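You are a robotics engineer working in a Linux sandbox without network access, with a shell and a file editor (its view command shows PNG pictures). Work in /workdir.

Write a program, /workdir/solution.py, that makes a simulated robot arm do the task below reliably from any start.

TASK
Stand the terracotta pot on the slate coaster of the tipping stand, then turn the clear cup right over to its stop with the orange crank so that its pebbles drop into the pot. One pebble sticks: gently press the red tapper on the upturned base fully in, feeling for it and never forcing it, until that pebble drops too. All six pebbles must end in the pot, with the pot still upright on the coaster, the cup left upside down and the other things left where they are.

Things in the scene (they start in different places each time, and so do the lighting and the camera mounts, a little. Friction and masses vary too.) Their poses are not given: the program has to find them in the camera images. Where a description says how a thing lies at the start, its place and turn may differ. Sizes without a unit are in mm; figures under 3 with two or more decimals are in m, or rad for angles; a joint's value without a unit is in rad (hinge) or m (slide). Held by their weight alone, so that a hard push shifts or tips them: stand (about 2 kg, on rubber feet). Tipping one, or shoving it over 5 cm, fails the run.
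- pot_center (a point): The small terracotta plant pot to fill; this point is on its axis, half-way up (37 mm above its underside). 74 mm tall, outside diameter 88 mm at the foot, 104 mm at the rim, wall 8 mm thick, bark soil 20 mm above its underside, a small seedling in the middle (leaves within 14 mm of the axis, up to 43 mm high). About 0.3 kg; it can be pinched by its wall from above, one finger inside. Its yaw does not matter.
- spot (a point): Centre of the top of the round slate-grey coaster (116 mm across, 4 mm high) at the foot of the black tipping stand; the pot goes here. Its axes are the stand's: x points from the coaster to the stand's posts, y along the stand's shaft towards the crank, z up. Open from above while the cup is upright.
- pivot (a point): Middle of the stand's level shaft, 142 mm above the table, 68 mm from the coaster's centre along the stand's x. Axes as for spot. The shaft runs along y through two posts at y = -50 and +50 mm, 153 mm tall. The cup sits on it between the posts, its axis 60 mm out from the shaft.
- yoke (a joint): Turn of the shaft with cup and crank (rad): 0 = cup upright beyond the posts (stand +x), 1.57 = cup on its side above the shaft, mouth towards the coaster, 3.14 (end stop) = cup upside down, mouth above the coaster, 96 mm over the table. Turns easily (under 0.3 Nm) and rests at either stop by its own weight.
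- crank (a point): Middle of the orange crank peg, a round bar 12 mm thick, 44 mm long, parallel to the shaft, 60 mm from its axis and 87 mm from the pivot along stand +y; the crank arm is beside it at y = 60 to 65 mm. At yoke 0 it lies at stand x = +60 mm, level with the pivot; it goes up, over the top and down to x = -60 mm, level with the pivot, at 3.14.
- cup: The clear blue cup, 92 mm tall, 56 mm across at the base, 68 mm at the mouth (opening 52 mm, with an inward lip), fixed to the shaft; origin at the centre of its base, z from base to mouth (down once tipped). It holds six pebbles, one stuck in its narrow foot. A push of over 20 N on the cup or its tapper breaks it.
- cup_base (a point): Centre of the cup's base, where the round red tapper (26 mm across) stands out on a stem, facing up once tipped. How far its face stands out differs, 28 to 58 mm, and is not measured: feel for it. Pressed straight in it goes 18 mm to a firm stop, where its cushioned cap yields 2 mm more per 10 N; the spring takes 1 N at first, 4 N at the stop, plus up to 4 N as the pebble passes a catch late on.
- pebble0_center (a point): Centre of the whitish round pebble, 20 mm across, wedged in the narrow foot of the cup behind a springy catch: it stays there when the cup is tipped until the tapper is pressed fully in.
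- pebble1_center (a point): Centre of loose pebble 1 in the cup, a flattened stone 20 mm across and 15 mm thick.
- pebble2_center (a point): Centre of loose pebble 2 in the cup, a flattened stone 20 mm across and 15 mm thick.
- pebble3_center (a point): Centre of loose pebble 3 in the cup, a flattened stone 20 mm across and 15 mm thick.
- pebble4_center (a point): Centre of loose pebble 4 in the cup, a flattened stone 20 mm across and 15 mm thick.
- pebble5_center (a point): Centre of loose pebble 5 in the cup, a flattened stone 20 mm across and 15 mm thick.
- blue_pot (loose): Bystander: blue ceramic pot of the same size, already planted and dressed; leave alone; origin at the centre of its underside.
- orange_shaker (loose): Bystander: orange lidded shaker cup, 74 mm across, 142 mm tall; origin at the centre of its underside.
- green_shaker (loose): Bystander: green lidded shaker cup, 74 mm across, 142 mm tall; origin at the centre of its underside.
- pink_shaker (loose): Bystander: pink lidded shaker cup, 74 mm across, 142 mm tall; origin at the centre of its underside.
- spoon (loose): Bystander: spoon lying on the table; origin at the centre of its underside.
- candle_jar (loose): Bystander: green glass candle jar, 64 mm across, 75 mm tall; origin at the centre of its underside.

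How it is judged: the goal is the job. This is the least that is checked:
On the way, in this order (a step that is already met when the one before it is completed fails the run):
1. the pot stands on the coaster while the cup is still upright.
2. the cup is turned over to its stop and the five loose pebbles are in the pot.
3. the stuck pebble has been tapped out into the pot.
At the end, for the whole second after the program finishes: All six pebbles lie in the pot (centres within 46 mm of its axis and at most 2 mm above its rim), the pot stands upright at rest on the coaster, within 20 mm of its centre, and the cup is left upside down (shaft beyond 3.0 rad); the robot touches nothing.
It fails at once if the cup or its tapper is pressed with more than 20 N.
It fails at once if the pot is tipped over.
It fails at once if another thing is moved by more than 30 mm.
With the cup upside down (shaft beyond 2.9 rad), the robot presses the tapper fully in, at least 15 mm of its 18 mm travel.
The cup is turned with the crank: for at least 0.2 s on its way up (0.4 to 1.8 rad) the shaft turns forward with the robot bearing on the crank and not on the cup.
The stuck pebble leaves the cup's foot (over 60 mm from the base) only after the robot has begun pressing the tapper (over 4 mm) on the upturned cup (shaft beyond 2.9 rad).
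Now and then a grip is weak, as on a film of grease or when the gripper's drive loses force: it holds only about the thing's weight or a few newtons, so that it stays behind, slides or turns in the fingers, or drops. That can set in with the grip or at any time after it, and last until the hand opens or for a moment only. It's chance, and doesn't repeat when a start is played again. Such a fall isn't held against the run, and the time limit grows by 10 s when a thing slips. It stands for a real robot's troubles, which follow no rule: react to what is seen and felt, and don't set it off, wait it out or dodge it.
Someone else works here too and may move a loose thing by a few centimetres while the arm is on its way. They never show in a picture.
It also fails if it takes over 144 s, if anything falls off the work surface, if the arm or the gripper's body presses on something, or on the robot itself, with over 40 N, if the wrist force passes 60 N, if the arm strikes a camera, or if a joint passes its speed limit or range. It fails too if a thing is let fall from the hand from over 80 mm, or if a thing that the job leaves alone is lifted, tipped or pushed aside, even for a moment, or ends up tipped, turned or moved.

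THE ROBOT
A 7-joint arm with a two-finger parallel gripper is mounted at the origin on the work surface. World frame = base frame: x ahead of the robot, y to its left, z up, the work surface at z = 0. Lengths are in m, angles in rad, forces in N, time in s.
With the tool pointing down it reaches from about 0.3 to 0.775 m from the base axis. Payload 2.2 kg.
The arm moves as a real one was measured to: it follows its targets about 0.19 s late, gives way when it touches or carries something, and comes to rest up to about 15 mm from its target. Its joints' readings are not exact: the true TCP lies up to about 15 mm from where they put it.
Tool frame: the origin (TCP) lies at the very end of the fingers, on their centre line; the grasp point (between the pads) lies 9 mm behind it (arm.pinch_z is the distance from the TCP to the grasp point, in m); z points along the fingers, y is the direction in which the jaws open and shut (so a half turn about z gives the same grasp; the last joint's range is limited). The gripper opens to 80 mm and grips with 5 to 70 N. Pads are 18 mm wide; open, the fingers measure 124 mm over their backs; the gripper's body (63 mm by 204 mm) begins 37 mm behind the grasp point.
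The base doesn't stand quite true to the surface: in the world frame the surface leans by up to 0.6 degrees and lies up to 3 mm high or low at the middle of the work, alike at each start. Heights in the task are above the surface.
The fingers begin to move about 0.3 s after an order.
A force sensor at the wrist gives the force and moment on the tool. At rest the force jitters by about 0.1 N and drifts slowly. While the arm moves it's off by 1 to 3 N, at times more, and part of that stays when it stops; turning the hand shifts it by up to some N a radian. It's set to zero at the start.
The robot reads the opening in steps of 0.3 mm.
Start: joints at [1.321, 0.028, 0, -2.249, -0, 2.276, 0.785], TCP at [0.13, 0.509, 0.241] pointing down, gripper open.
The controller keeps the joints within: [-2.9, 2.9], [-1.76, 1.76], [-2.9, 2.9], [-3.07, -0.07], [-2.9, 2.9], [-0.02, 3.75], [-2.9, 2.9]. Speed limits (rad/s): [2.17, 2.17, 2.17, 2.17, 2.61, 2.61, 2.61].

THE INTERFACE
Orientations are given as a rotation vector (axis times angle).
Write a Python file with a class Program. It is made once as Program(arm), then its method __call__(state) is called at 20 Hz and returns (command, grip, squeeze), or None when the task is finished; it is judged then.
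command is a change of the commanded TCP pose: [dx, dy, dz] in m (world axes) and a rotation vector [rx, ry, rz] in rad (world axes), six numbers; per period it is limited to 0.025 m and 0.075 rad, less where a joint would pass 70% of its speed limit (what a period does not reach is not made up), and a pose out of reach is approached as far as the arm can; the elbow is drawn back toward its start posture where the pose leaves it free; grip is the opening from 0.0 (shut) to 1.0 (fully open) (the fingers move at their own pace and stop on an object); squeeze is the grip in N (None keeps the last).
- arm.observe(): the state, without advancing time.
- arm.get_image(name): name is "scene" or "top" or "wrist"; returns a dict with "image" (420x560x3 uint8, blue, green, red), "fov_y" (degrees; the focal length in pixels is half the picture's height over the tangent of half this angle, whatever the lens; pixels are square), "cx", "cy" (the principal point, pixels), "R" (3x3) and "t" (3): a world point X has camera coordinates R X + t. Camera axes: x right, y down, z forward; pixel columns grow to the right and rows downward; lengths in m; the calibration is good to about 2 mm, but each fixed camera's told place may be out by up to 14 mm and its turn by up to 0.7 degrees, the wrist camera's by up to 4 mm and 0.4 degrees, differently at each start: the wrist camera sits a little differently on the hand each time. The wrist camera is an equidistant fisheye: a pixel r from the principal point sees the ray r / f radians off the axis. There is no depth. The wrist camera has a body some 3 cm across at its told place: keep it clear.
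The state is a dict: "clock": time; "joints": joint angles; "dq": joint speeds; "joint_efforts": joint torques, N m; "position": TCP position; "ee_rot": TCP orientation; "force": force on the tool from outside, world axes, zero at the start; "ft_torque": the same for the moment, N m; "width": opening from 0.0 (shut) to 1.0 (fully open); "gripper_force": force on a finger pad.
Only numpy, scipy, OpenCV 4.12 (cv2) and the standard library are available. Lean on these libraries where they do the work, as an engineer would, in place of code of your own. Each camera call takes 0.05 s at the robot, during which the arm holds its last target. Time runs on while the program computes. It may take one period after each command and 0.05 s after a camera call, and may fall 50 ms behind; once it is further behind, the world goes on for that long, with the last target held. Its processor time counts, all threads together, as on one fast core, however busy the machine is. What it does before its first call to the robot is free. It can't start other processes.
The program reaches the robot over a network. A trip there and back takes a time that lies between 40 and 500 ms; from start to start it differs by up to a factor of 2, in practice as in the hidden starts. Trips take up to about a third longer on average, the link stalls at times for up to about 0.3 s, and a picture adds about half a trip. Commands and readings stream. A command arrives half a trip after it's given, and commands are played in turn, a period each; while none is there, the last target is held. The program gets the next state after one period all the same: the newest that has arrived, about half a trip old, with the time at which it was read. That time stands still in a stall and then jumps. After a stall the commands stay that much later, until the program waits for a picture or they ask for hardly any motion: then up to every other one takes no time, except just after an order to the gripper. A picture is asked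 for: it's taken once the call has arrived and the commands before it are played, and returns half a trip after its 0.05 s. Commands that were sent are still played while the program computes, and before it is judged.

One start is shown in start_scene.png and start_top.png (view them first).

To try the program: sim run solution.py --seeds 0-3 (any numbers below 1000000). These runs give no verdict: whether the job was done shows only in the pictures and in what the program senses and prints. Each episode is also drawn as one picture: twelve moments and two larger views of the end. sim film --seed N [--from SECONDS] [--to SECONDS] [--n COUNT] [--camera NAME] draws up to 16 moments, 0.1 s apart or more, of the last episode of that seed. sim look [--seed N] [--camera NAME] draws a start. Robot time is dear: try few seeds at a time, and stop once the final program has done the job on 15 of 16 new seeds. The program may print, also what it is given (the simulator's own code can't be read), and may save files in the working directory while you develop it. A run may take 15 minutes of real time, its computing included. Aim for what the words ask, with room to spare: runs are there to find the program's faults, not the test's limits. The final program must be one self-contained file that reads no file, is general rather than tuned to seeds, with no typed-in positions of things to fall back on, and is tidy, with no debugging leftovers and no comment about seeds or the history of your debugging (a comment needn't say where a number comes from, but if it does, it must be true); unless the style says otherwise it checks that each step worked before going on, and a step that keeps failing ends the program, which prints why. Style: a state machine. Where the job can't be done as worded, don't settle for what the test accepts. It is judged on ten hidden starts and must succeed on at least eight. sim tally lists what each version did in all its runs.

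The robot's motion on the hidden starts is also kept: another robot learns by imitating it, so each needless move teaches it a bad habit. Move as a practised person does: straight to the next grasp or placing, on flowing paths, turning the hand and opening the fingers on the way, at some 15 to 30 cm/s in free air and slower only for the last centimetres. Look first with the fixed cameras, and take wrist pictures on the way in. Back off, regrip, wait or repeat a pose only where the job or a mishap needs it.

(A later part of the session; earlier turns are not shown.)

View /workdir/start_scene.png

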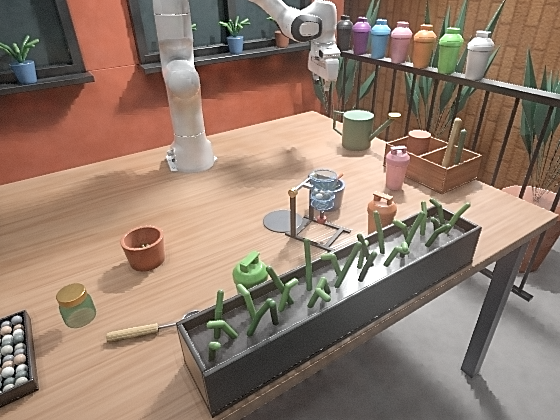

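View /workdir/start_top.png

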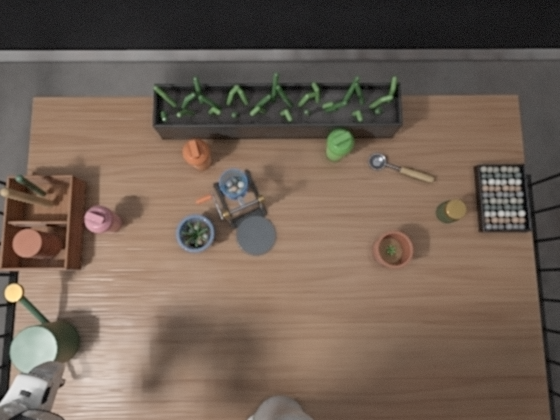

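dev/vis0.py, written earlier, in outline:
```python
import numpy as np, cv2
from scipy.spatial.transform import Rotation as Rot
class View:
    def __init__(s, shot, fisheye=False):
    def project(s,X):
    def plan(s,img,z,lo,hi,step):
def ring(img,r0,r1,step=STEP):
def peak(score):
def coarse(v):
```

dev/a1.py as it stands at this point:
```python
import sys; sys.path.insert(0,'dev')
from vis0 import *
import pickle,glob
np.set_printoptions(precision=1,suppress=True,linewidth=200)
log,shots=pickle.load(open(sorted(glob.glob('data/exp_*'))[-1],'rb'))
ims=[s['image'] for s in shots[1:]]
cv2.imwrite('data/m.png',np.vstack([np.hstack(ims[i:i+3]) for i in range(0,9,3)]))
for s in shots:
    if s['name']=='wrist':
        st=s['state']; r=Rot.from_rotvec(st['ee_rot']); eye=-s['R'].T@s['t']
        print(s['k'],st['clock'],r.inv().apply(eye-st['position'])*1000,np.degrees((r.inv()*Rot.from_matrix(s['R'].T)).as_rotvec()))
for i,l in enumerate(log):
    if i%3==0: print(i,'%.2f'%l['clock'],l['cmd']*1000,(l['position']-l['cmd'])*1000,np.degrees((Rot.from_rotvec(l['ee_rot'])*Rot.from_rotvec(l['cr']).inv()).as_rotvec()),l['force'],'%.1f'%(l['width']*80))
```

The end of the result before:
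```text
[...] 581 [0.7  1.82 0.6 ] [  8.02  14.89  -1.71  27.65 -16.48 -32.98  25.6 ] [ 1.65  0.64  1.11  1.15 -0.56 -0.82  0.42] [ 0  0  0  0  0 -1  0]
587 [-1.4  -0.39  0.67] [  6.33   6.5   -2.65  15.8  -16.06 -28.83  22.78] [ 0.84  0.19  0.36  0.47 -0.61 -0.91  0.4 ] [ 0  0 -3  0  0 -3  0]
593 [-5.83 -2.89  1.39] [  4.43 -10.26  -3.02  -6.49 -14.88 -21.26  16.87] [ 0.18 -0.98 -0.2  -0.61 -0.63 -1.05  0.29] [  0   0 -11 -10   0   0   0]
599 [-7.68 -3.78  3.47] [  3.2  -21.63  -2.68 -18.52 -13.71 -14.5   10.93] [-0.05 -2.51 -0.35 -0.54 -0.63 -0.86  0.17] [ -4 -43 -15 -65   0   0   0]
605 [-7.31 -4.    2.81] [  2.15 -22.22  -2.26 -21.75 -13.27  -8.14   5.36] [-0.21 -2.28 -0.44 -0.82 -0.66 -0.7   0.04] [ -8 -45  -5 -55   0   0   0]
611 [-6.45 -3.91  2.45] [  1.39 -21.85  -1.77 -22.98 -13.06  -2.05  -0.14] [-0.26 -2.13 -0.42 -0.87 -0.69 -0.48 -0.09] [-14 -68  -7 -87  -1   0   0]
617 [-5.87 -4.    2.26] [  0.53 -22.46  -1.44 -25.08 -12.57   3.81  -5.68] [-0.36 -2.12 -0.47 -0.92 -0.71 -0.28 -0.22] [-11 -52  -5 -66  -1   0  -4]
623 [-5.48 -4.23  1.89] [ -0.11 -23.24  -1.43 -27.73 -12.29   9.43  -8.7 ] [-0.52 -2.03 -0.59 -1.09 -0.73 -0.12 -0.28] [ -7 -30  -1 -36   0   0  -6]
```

```bash
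cd /workdir; for s in $(seq 3 26); do f=$(sim look --seed $s --camera wrist | cut -d' ' -f2); cp $f data/looks/wrist_$s.png; done
cat > dev/a3.py <<'E'
import sys; sys.path.insert(0,'dev')
from vis0 import *
import pickle,glob
log,shots=pickle.load(open(sorted(glob.glob('data/exp_*'))[-1],'rb'))
rows=[]
for im in [cv2.imread('data/looks/wrist_%d.png'%s) for s in (3,5,8)]:
    rows.append(np.hstack([im[305:405,95:195],im[305:405,405:505]]))
im=shots[6]['image']; rows.append(np.hstack([im[305:405,150:250],im[305:405,340:440]]))
a=np.vstack([np.hstack(rows[:2]),np.hstack(rows[2:])])
a=cv2.resize(a,None,fx=4,fy=4,interpolation=cv2.INTER_CUBIC)
b=cv2.resize(shots[6]['image'][130:410,160:560],None,fx=4,fy=4,interpolation=cv2.INTER_CUBIC)
cv2.imwrite('data/z.png',np.vstack([a,b]))
E
python3 dev/a3.py
```

View /workdir/data/z.png

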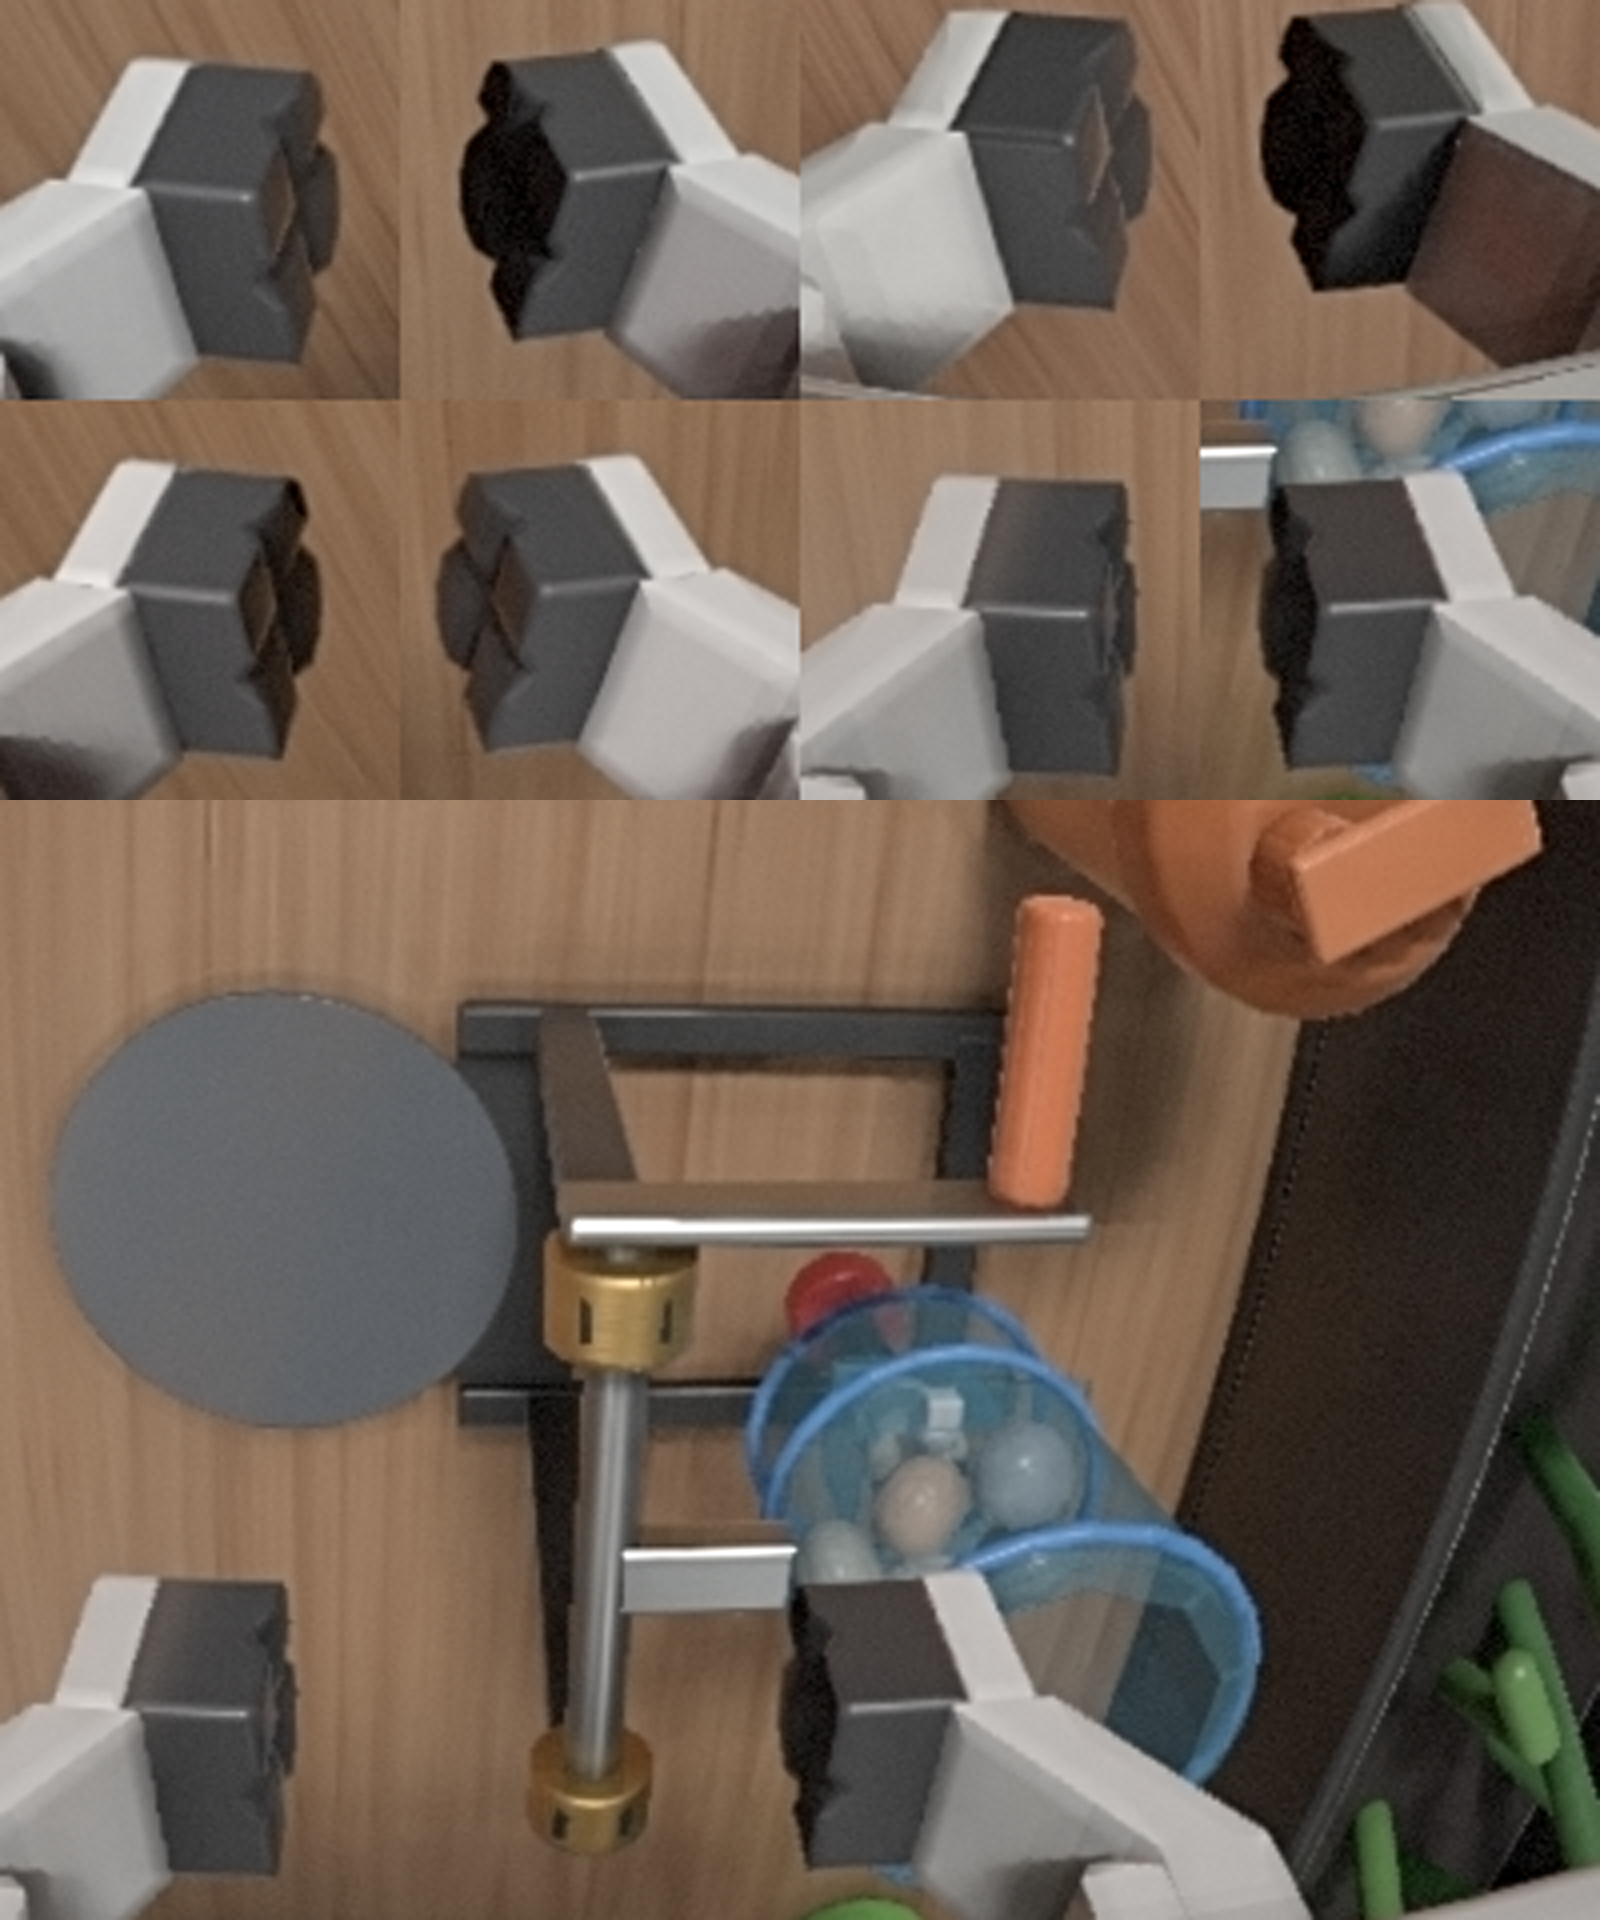

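```bash
cd /workdir; cat > dev/vis.py <<'E'
from collections import namedtuple

import cv2
import numpy as np
from scipy.spatial.transform import Rotation as Rot

X, Y, Z = np.eye(3)

# Stand frame: origin on the table under the coaster's centre.
COASTER_R, COASTER_H = 0.058, 0.004
PIVOT = np.array([0.068, 0.0, 0.142])
CRANK_R, PEG_R, PEG_Y, PEG_HALF = 0.060, 0.006, 0.087, 0.022
CUP_HALF, CUP_MOUTH_R = 0.046, 0.034
TAPPER_R, TAPPER_OUT, TAPPER_TRAVEL = 0.013, (0.028, 0.058), 0.018
POT_H, POT_R, POT_WALL = 0.074, 0.052, 0.008
OPENING = 0.080

# Colour measures: weights on the logarithms of (blue, green, red).
RED = np.array([0.0, -1.0, 1.0])
WARM = np.array([-1.0, 0.0, 1.0])
YELLOW = np.array([-1.0, 1.0, 0.0])
BRIGHT = np.array([0.2, 0.2, 0.2])


def unit(v):
    return v / np.maximum(np.linalg.norm(v, axis=-1, keepdims=True), 1e-12)


class Frame:
    """Pose of an upright thing: a place and a turn about the vertical."""

    def __init__(self, origin, yaw=0.0):
        self.origin, self.yaw = np.array(origin, float), yaw
        self.R = Rot.from_euler("z", yaw).as_matrix()

    def world(self, local):
        return np.asarray(local) @ self.R.T + self.origin

    def local(self, world):
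        return (np.asarray(world) - self.origin) @ self.R


class View:
    """A picture with its camera."""

    def __init__(self, shot, fisheye=False):
        self.log = np.log(cv2.GaussianBlur(shot["image"].astype(np.float32), (0, 0), 0.7) + 12)
        self.R, self.t = np.array(shot["R"]), np.array(shot["t"])
        self.focal = self.log.shape[0] / 2 / np.tan(np.radians(shot["fov_y"]) / 2)
        self.centre = np.array([shot["cx"], shot["cy"]])
        self.fisheye = fisheye
        self.clear = np.ones(self.log.shape[:2], np.uint8)

    @property
    def eye(self):
        return -self.R.T @ self.t

    def project(self, points):
        c = np.asarray(points) @ self.R.T + self.t
        if not self.fisheye:
            return self.centre + self.focal * c[..., :2] / c[..., 2:]
        r = np.hypot(c[..., 0], c[..., 1]) + 1e-12
        return self.centre + c[..., :2] * (self.focal * np.arctan2(r, c[..., 2]) / r)[..., None]

    def sample(self, pixels):
        return cv2.remap(self.log, pixels.astype(np.float32), None, cv2.INTER_LINEAR,
                         borderMode=cv2.BORDER_REPLICATE)

    def sees(self, pixels):
        return cv2.remap(self.clear, pixels.astype(np.float32), None, cv2.INTER_NEAREST) > 0


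# Points of an edge, the way along it and out of it, and the colour measure that is higher inside.
Outline = namedtuple("Outline", "points along out colour")
Fit = namedtuple("Fit", "frame support")


def join(*outlines):
    return Outline(*(np.vstack(part) for part in zip(*outlines)))


def circle(centre, radius, colour, n=60, span=(0, 360), outward=True):
    a = np.radians(np.linspace(*span, n, endpoint=False))
    out = np.c_[np.cos(a), np.sin(a), np.zeros(n)]
    return Outline(centre + radius * out, np.cross(Z, out), out if outward else -out,
                   np.tile(colour, (n, 1)))


def line(a, b, out, colour, n):
    a, b = np.asarray(a), np.asarray(b)
    return Outline(np.linspace(a, b, n), *(np.tile(v, (n, 1)) for v in (unit(b - a), out, colour)))


def bar(centre, half, radius, eye, colour, n):
    """Both sides of a round bar along y, as seen from the eye."""
    side = unit(np.cross(Y, centre - eye))
    return join(*(line(centre + s * radius - half * Y, centre + s * radius + half * Y, s, colour, n)
                  for s in (side, -side)))


def on_yoke(yoke, radial, y, axial=0.0):
    """Stand coordinates of a point that turns with the shaft."""
    c, s = np.cos(yoke), np.sin(yoke)
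    return PIVOT + [radial * c - axial * s, y, radial * s + axial * c]


def edge_normals(view, outline, frame):
    pixels = view.project(frame.world(outline.points))
    along = unit(view.project(frame.world(outline.points + 1e-4 * outline.along)) - pixels)
    out = view.project(frame.world(outline.points + 1e-4 * outline.out)) - pixels
    normals = along[:, ::-1] * [1, -1]
    return pixels, normals * np.sign((normals * out).sum(1))[:, None]


def search(view, outline, frame, reach, step, lifts=(0.0,)):
    """Shift the frame to where the outline has the most contrast."""
    pixels, normals = edge_normals(view, outline, frame)
    grid = np.arange(-reach, reach + step / 2, step)
    shifts = np.stack(np.meshgrid(grid, grid, lifts), -1).reshape(-1, 3)
    points = frame.world(outline.points)
    gap = max(2.0, 0.8 * step * view.focal / np.linalg.norm(points.mean(0) - view.eye))
    pixels = view.project(points + shifts[:, None])
    jump = view.sample(pixels - gap * normals) - view.sample(pixels + gap * normals)
    contrast = np.clip((jump * outline.colour).sum(2), -0.15, 0.15) * view.sees(pixels)
    return Frame(frame.origin + shifts[np.argmax(contrast.sum(1))], frame.yaw)


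def refine(view, outline, frame, spread, reaches=(8, 6, 4, 3, 3)):
    """Fit x, y, z and yaw to the nearest edges; spread says how far each is expected to move.

    The support is the share of the outline that was found on an edge.
    """
    start = np.r_[frame.origin, frame.yaw]
    pose, prior = start.copy(), np.diag(1 / np.square(spread))
    for reach in reaches:
        frame = Frame(pose[:3], pose[3])
        pixels, normals = edge_normals(view, outline, frame)
        steps = np.arange(-reach - 1, reach + 1.1, 0.25)
        profile = view.sample(pixels[:, None] + steps[:, None] * normals[:, None])
        profile = (profile * outline.colour[:, None]).sum(2)
        fall = profile[:, :-8] - profile[:, 8:]
        offset = steps[4:-4][fall.argmax(1)]
        found = (fall.max(1) > 0.035) & view.sees(pixels[None])[0]
        moved = (Frame(p[:3], p[3]) for p in pose + 1e-4 * np.eye(4))
        slope = np.array([((view.project(f.world(outline.points)) - pixels) * normals).sum(1)
                          for f in moved]).T / 1e-4
        miss = offset
        for scale in reach * np.array([1.0, 0.5, 0.3, 0.3]):
            weighted = slope.T * (found / (1 + (miss / scale) ** 2) ** 2)
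            change = np.linalg.solve(weighted @ slope + prior, weighted @ offset + prior @ (start - pose))
            miss = offset - slope @ change
        pose += change
    return Fit(Frame(pose[:3], pose[3]), np.mean(found & (np.abs(miss) < 1.5)))


def finger_outline(width, D=0.0095, H=0.018,W=0.009,T=0.):
    """Edges of the dark fingertips, in the tool frame."""
    parts = []
    for side in (Y, -Y):
        inner, seam = side * (width / 2 + 0.002), side * (width / 2 + D)
        front = W * X
        parts += [line(front + seam - 0.002 * Z, front + seam - 0.015 * Z, side, -BRIGHT, 10),
                  line(front + inner+T*Z, front + seam - 0.001 * side+T*Z, Z, -WARM - BRIGHT, 8),
                  line(-front + inner - H * Z, -front + seam - 0.001 * side - H * Z, -X, -WARM - BRIGHT, 8)]
    return join(*parts)


def pot_outline():
    return circle(POT_H * Z, POT_R, RED, 90)


def stand_outline(eye, yoke=0.0):
    peg = on_yoke(yoke, CRANK_R, PEG_Y)
    return join(circle(COASTER_H * Z, COASTER_R, -WARM, 60, (45, 315)),
                bar(peg, 0.018, PEG_R, eye, RED, 14),
                *(bar(PIVOT + y * Y, 0.004, 0.011, eye, YELLOW, 4) for y in (0.05, -0.05)),
                circle(on_yoke(yoke, CRANK_R, 0, CUP_HALF), CUP_MOUTH_R, -WARM, 30))
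E
cat > dev/a4.py <<'E'
import sys; sys.path.insert(0,'dev')
from vis import *
import pickle,glob,time
np.set_printoptions(precision=1,suppress=True,linewidth=220)
log,shots=pickle.load(open(sorted(glob.glob('data/exp_*'))[-1],'rb'))
def draw(im,v,o,f,k=3):
    for p in v.project(f.world(o.points)): cv2.circle(im,tuple(((p+.5)*k-.5).round().astype(int).tolist()),1,(0,255,0),-1)
s0=shots[1]; st=s0['state']; Rh=Rot.from_rotvec(st['ee_rot']).as_matrix()
Rc=s0['R']@Rh; tc=s0['t']+s0['R']@st['position']
print(Rc, tc*1000,-Rc.T@tc*1000)
def fing(im,w,**k):
    v=View(dict(s0,image=im,R=Rc,t=tc),True); o=finger_outline(w,**k)
    f=search(v,o,Frame([0,0,0]),.007,.001); return refine(v,o,f,[.003,.003,.003,.003],(4,3,3)),v,o
r=[]
for s in range(3,27):
    f,v,o=fing(cv2.imread('data/looks/wrist_%d.png'%s),.08); r.append(np.r_[f.frame.origin*1000,np.degrees(f.frame.yaw),f.support*100]); print(s,r[-1])
print(np.mean(r,0),np.std(r,0))
ims=[]
for s in shots[1:]:
    if s['name']!='wrist': continue
    f,v,o=fing(s['image'],s['state']['width']*.08); print('fing',f.frame.origin*1000,f.support)
    im=cv2.resize(s['image'],None,fx=3,fy=3,interpolation=cv2.INTER_CUBIC); draw(im,v,o,f.frame)
    v=View(s,True)
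    if 0<s['k']<100:
        o=pot_outline(); g=search(v,o,Frame([.475,.385,0]),.05,.004); g=refine(v,o,g,[.02,.02,.02,.01]); 
    elif s['k']>100:
        g=Frame([.568,.139,0],.035); o=stand_outline(g.local(v.eye)); t=time.time(); g=search(v,o,g,.04,.004); g=refine(v,o,g,[.02,.02,.02,.1]); print(time.time()-t)
    else: continue
    print(s['k'],g.frame.origin*1000,np.degrees(g.frame.yaw),g.support); draw(im,v,o,g.frame); ims.append(im)
cv2.imwrite('data/z.png',np.vstack([ims[2][300:],ims[4][300:]]))
E
python3 dev/a4.py
```

View /workdir/data/z.png

```text
[[-0.   1.   0. ]
 [-0.9  0.  -0.4]
 [-0.4 -0.   0.9]] [  5.6  41.2 114.9] [ 80.   -5.5 -92.2]
3 [ 1.   1.  -0.6 -0.2 63.5]
4 [ 1.1  1.  -0.2 -0.2 63.5]
5 [ 2.7  1.5 -0.5  0.2 57.7]
6 [-8.2 -3.2  5.3 -0.  50. ]
7 [ 0.6 -0.3  0.2 -0.1 61.5]
8 [-0.4 -0.7  0.4  0.1 61.5]
9 [ 0.6  2.6  0.2  0.1 65.4]
10 [-1.9 -1.5 -1.5 -0.1 65.4]
11 [-2.7  1.9  2.3  0.2 63.5]
12 [-7.9  8.   7.1  0.  51.9]
13 [-6.9  8.2  5.4 -0.  32.7]
14 [-1.1  2.1  0.4  0.  63.5]
15 [-8.  -9.   6.5 -0.  55.8]
16 [-6.4 -2.8  3.   0.1 44.2]
17 [-4.1 -4.8  3.8  0.  44.2]
18 [-11.5   9.5   5.9   0.   55.8]
19 [-0.6 -1.3  1.   0.  65.4]
20 [ 1.   1.2 -0.1 -0.1 63.5]
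21 [ 1.9  0.9 -4.   0.2 65.4]
22 [-0.9  1.1  2.1 -0.  63.5]
23 [-9.4  8.5  5.   0.  50. ]
24 [ 3.3 -2.  -1.7 -0.1 65.4]
25 [-1.2 -1.2  0.8 -0.1 59.6]
26 [-2.4  0.2  0.   0.1 61.5]
[-2.6  0.9  1.7  0.  58.1] [4.1 4.2 2.9 0.1 8.4]
fing [-0.6 -1.3  0.9] 0.6538461538461539
fing [-1.  -1.1 -2.5] 0.6153846153846154
50 [475.7 379.6   8.7] -2.265670891511639e-06 0.8666666666666667
fing [-1.  -1.2 -2.6] 0.6538461538461539
60 [475.9 371.1 -10.3] -1.4644520270130514e-06 0.5555555555555556
fing [-1.  -1.2 -2.4] 0.5576923076923077
92 [472.8 379.1  -2.1] 1.749626737723613e-06 0.28888888888888886
fing [-1.  -1.2 -2.6] 0.6346153846153846
0.009270668029785156
154 [558.9 113.4   6.6] 2.716656778035333 0.6716417910447762
fing [-1.  -1.2  1.3] 0.6538461538461539
0.009148597717285156
186 [559.8 112.1   8.1] 3.0607538230851614 0.6865671641791045
fing [-1.  -1.2 -2.9] 0.6730769230769231
0.008711099624633789
218 [561.1 113.3   9.6] 4.666226057325215 0.5447761194029851
fing [-4.1 -0.9  1.4] 0.6730769230769231
0.008774280548095703
260 [560.2 108.7   7.5] 4.166438441310377 0.664179104477612
```

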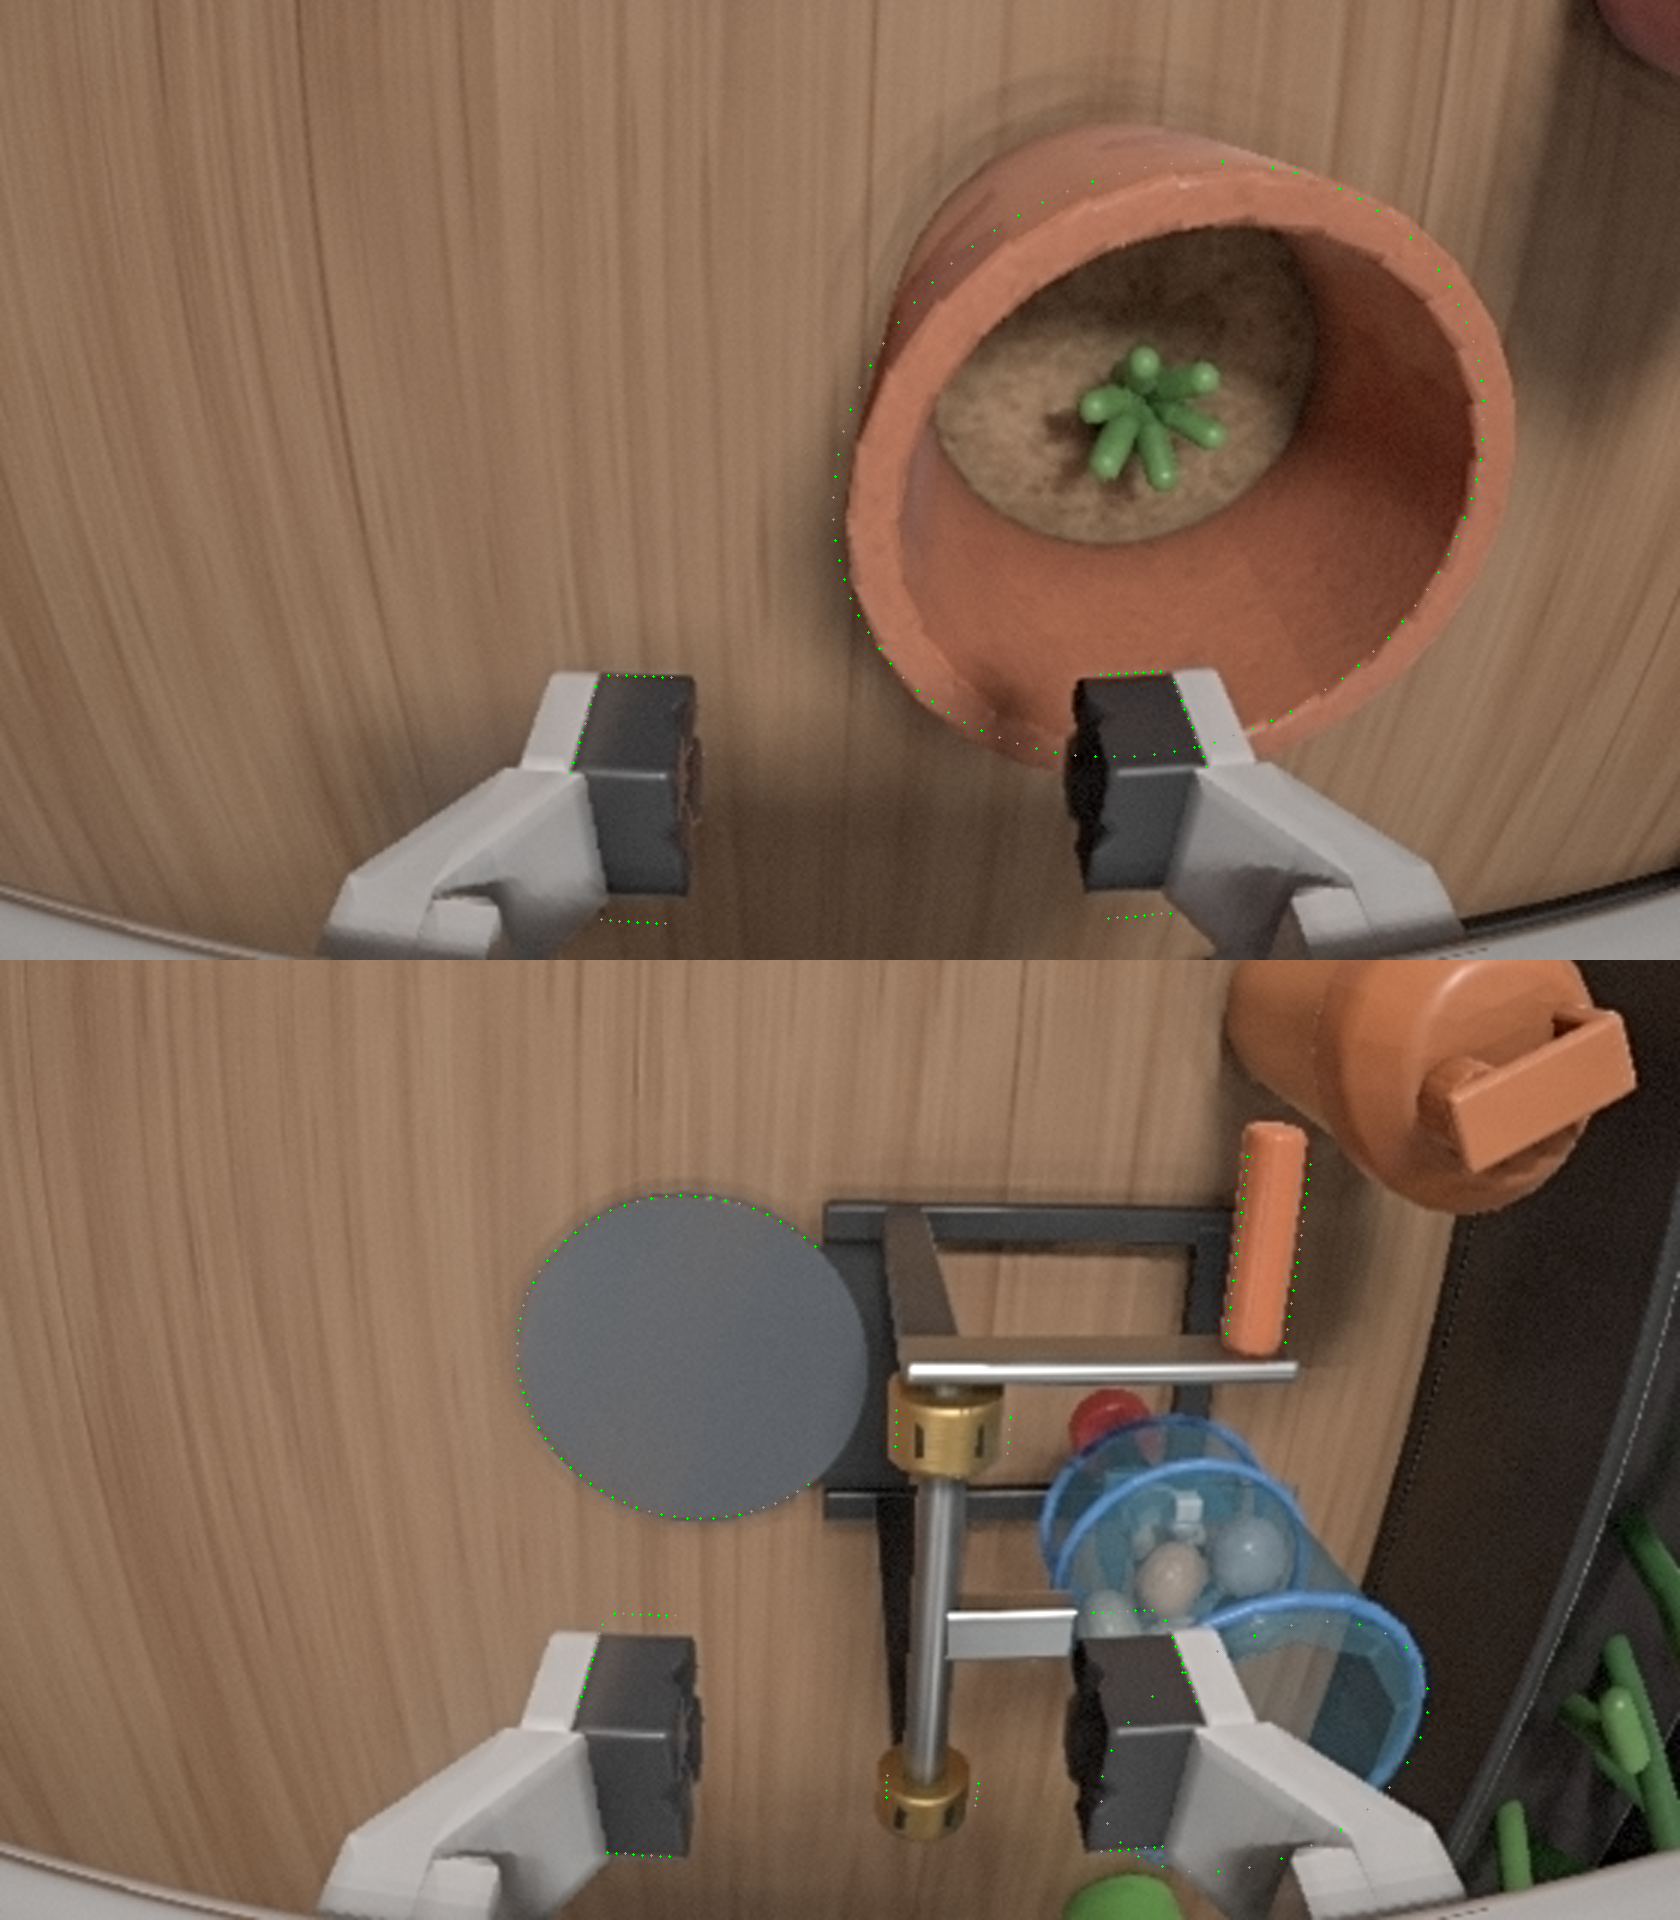

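```bash
cd /workdir; python3 - <<'E'
s=open('dev/vis.py').read()
a=s.index('class Frame:'); b=s.index('class View:')
s=s[:a]+'''class Frame:
    """Pose of a thing: a place, a turn about the vertical and a slight lean."""

    def __init__(self, origin, yaw=0.0, lean=(0.0, 0.0)):
        self.origin, self.yaw, self.lean = np.array(origin, float), yaw, lean
        self.R = Rot.from_euler("zxy", [yaw, *lean]).as_matrix()

    def world(self, local):
        return np.asarray(local) @ self.R.T + self.origin

    def local(self, world):
        return (np.asarray(world) - self.origin) @ self.R

    def levelled(self, anchor):
        """The frame without its lean that agrees with this one at the anchor."""
        return Frame(self.world(anchor) - Frame(np.zeros(3), self.yaw).world(anchor), self.yaw)


'''+s[b:]
s=s.replace('''    start = np.r_[frame.origin, frame.yaw]
''','''    def posed(p):
        return Frame(p[:3], p[3], p[4:])

    start = np.r_[frame.origin, frame.yaw, frame.lean]
''').replace('frame = Frame(pose[:3], pose[3])','frame = posed(pose)').replace('(Frame(p[:3], p[3]) for p in pose + 1e-4 * np.eye(4))','map(posed, pose + 1e-4 * np.eye(6))').replace('Fit(Frame(pose[:3], pose[3]),','Fit(posed(pose),')
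s=s.replace('''def circle(''','''def where(outline, keep):
    return Outline(*(part[keep] for part in outline))


def circle(''')
a=s.index('def pot_outline'); b=s.index('def stand_outline')
s=s[:a]+'''def pot_outline(eye):
    """Where terracotta ends against the table and against the soil, as seen from the eye."""
    def facing(ring):
        return ((eye - ring.points) * (ring.out - POT_FLARE * Z)).sum(1) > 0

    rim, foot = circle(POT_H * Z, POT_R, RED, 90), circle(0.001 * Z, POT_FOOT_R, RED, 40)
    soil = circle(SOIL_H * Z, POT_FOOT_R - POT_WALL + SOIL_H * POT_FLARE, RED, 50, outward=False)
    mouth = circle(POT_H * Z, POT_R - POT_WALL, RED, 60, outward=False)

    def reach(ring, height):
        sight = ring.points - eye
        return np.linalg.norm((eye + sight * ((height - eye[2]) / sight[:, 2:]))[:, :2], axis=1)

    return join(where(rim, ~facing(rim)), where(foot, reach(foot, POT_H) > POT_R + 0.003),
                where(soil, reach(soil, POT_H) < POT_R - POT_WALL - 0.002),
                where(mouth, reach(mouth, SOIL_H) < POT_FOOT_R - POT_WALL))


'''+s[b:]
s=s.replace('OPENING =','POT_FOOT_R, SOIL_H = 0.044, 0.020\nPOT_FLARE = (POT_R - POT_FOOT_R) / POT_H\nOPENING =')
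s=s.replace("where(foot, reach(foot, POT_H) > POT_R + 0.003)","where(foot, facing(foot) & (reach(foot, POT_H) > POT_R + 0.003))")
open('dev/vis.py','w').write(s)
s=open('dev/a4.py').read()
s=s.replace('[.003,.003,.003,.003]','[.003,.003,.003,.003,.003,.003]').replace('[.02,.02,.02,.01]','[.02,.02,.02,.001,.005,.005]').replace('[.02,.02,.02,.1]','[.02,.02,.02,.1,.01,.01]').replace('o=pot_outline(); g=search(v,o,Frame([.475,.385,0]),.05,.004);','g=Frame([.475,.385,0]); g=search(v,pot_outline(g.local(v.eye)),g,.05,.004,(-.012,0,.012)); o=pot_outline(g.local(v.eye));').replace('g.support)','np.degrees(g.frame.lean),g.support)')
s=s.replace('''r=[]
for s in range(3,27):
    f,v,o=fing(cv2.imread('data/looks/wrist_%d.png'%s),.08); r.append(np.r_[f.frame.origin*1000,np.degrees(f.frame.yaw),f.support*100]); print(s,r[-1])
print(np.mean(r,0),np.std(r,0))
''','''for k in (dict(H=.0145),dict(H=.015),dict(H=.0155),dict(H=.016),dict(H=.015,D=.009),dict(H=.0165,T=-.001),dict(H=.0165,T=-.0005,W=.0085)):
  r=[]
  for s in range(3,27):
    f,v,o=fing(cv2.imread('data/looks/wrist_%d.png'%s),.08,**k); r.append(np.r_[f.frame.origin*1000,np.degrees(f.frame.yaw),f.support*100])
  print(k,np.median(r,0),np.mean(r,0),np.std(r,0),np.min(r,0),np.max(r,0))
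''').replace("s['state']['width']*.08)","s['state']['width']*.08,H=.015)")
s+='''
for s in shots:
    if s['name']=='wrist': continue
    v=View(s); g=Frame([.475,.385,0]); g=search(v,pot_outline(g.local(v.eye)),g,.05,.004); g=refine(v,pot_outline(g.local(v.eye)),g,[.02,.02,1e-4,1e-4,1e-4,1e-4],(4,3,2)); print(s['name'],g.frame.origin*1000,g.support)
    g=Frame([.568,.139,0],.035); o=stand_outline(g.local(v.eye)); g=search(v,o,g,.04,.004); g=refine(v,o,g,[.02,.02,1e-4,.1,1e-4,1e-4],(4,3,2)); print(s['name'],g.frame.origin*1000,g.support)
'''
open('dev/a4.py','w').write(s)
E
python3 dev/a4.py
```

View /workdir/data/z.png

```text
[[-0.   1.   0. ]
 [-0.9  0.  -0.4]
 [-0.4 -0.   0.9]] [  5.6  41.2 114.9] [ 80.   -5.5 -92.2]
{'H': 0.0145} [-1.2 -0.3 -1.6  0.  73.1] [-1.8  0.2 -1.4  0.  69.7] [ 2.9  2.8  1.5  0.1 12.4] [-9.  -4.4 -3.5 -0.1 38.5] [ 3.3  7.7  2.2  0.1 94.2]
{'H': 0.015} [-1.6  0.2 -0.4 -0.  69.2] [-2.   0.5 -0.8 -0.  66.7] [3.  2.9 1.3 0.1 8.2] [-9.1 -5.2 -2.9 -0.1 48.1] [ 3.3  7.8  1.5  0.1 84.6]
{'H': 0.0155} [-1.5 -0.   0.  -0.  69.2] [-1.8  0.  -0.3 -0.  65.8] [3.  2.8 1.6 0.1 6.8] [-9.  -7.  -2.7 -0.1 50. ] [ 3.3  6.4  2.   0.1 78.8]
{'H': 0.016} [-1.1  0.5 -0.6 -0.  67.3] [-2.   0.2 -0.1 -0.  64.6] [3.3 3.3 1.9 0.1 5.6] [-9.  -7.1 -2.6 -0.1 51.9] [ 3.3  8.4  3.4  0.1 69.2]
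{'H': 0.015, 'D': 0.009} [-3.3 -0.2  0.3 -0.  65.4] [-3.1  0.4  0.3 -0.  64.3] [3.2 3.9 1.2 0.1 6.9] [-8.3 -7.  -2.7 -0.1 46.2] [ 4.   7.6  2.8  0.1 73.1]
{'H': 0.0165, 'T': -0.001} [-0.5  0.9 -0.9 -0.  66.3] [-0.7  1.  -0.6  0.  65.8] [2.6 1.9 1.1 0.1 3.9] [-6.1 -2.1 -2.5 -0.1 53.8] [ 3.3  5.3  1.5  0.1 73.1]
{'H': 0.0165, 'T': -0.0005, 'W': 0.0085} [-0.7 -0.2 -0.8 -0.  69.2] [-0.9 -0.2 -0.7  0.  68.3] [2.5 2.  1.3 0.1 5. ] [-6.8 -5.4 -2.5 -0.1 51.9] [ 3.8  3.8  2.   0.1 80.8]
fing [-0.5 -1.3 -2.1] 0.7884615384615384
fing [-1.  -1.1 -1.7] 0.8461538461538461
50 [477.5 377.2   4.9] -3.7697451640672505e-08 [ 0.2 -0. ] 0.7542372881355932
fing [-1.  -1.1 -1.7] 0.8461538461538461
60 [476.6 377.5   5.6] -1.080695600062992e-07 [ 0.2 -0.1] 0.788135593220339
fing [-1.1 -1.1 -1.7] 0.8461538461538461
92 [475.1 379.4   4.8] -2.717188417880997e-07 [-0.  -0.5] 0.7304347826086957
fing [-1.1 -1.1 -1.8] 0.8461538461538461
0.009433984756469727
154 [559.  113.6   7.4] 2.689132923153737 [-0.3 -0.5] 0.6567164179104478
fing [-1.1 -1.1 -1.7] 0.8269230769230769
0.008731842041015625
186 [560.  112.4   8.6] 3.6068646443372803 [-0.5 -0.9] 0.6716417910447762
fing [-1.2 -1.2 -1.5] 0.8076923076923077
0.008789777755737305
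218 [560.6 112.8   9. ] 3.463952725463855 [-0.6 -0.6] 0.5597014925373134
fing [-3.9 -0.9  0.7] 0.9807692307692307
0.008613109588623047
260 [560.3 109.4   9.4] 3.278790819679294 [-1.2 -1.1] 0.7761194029850746
top [474.9 384.4  -0. ] 0.5391304347826087
top [565.2 136.4  -0. ] 0.7388059701492538
scene [445.3 383.1  -0. ] 0.8059701492537313
scene [534.6 135.    0. ] 0.664179104477612
```

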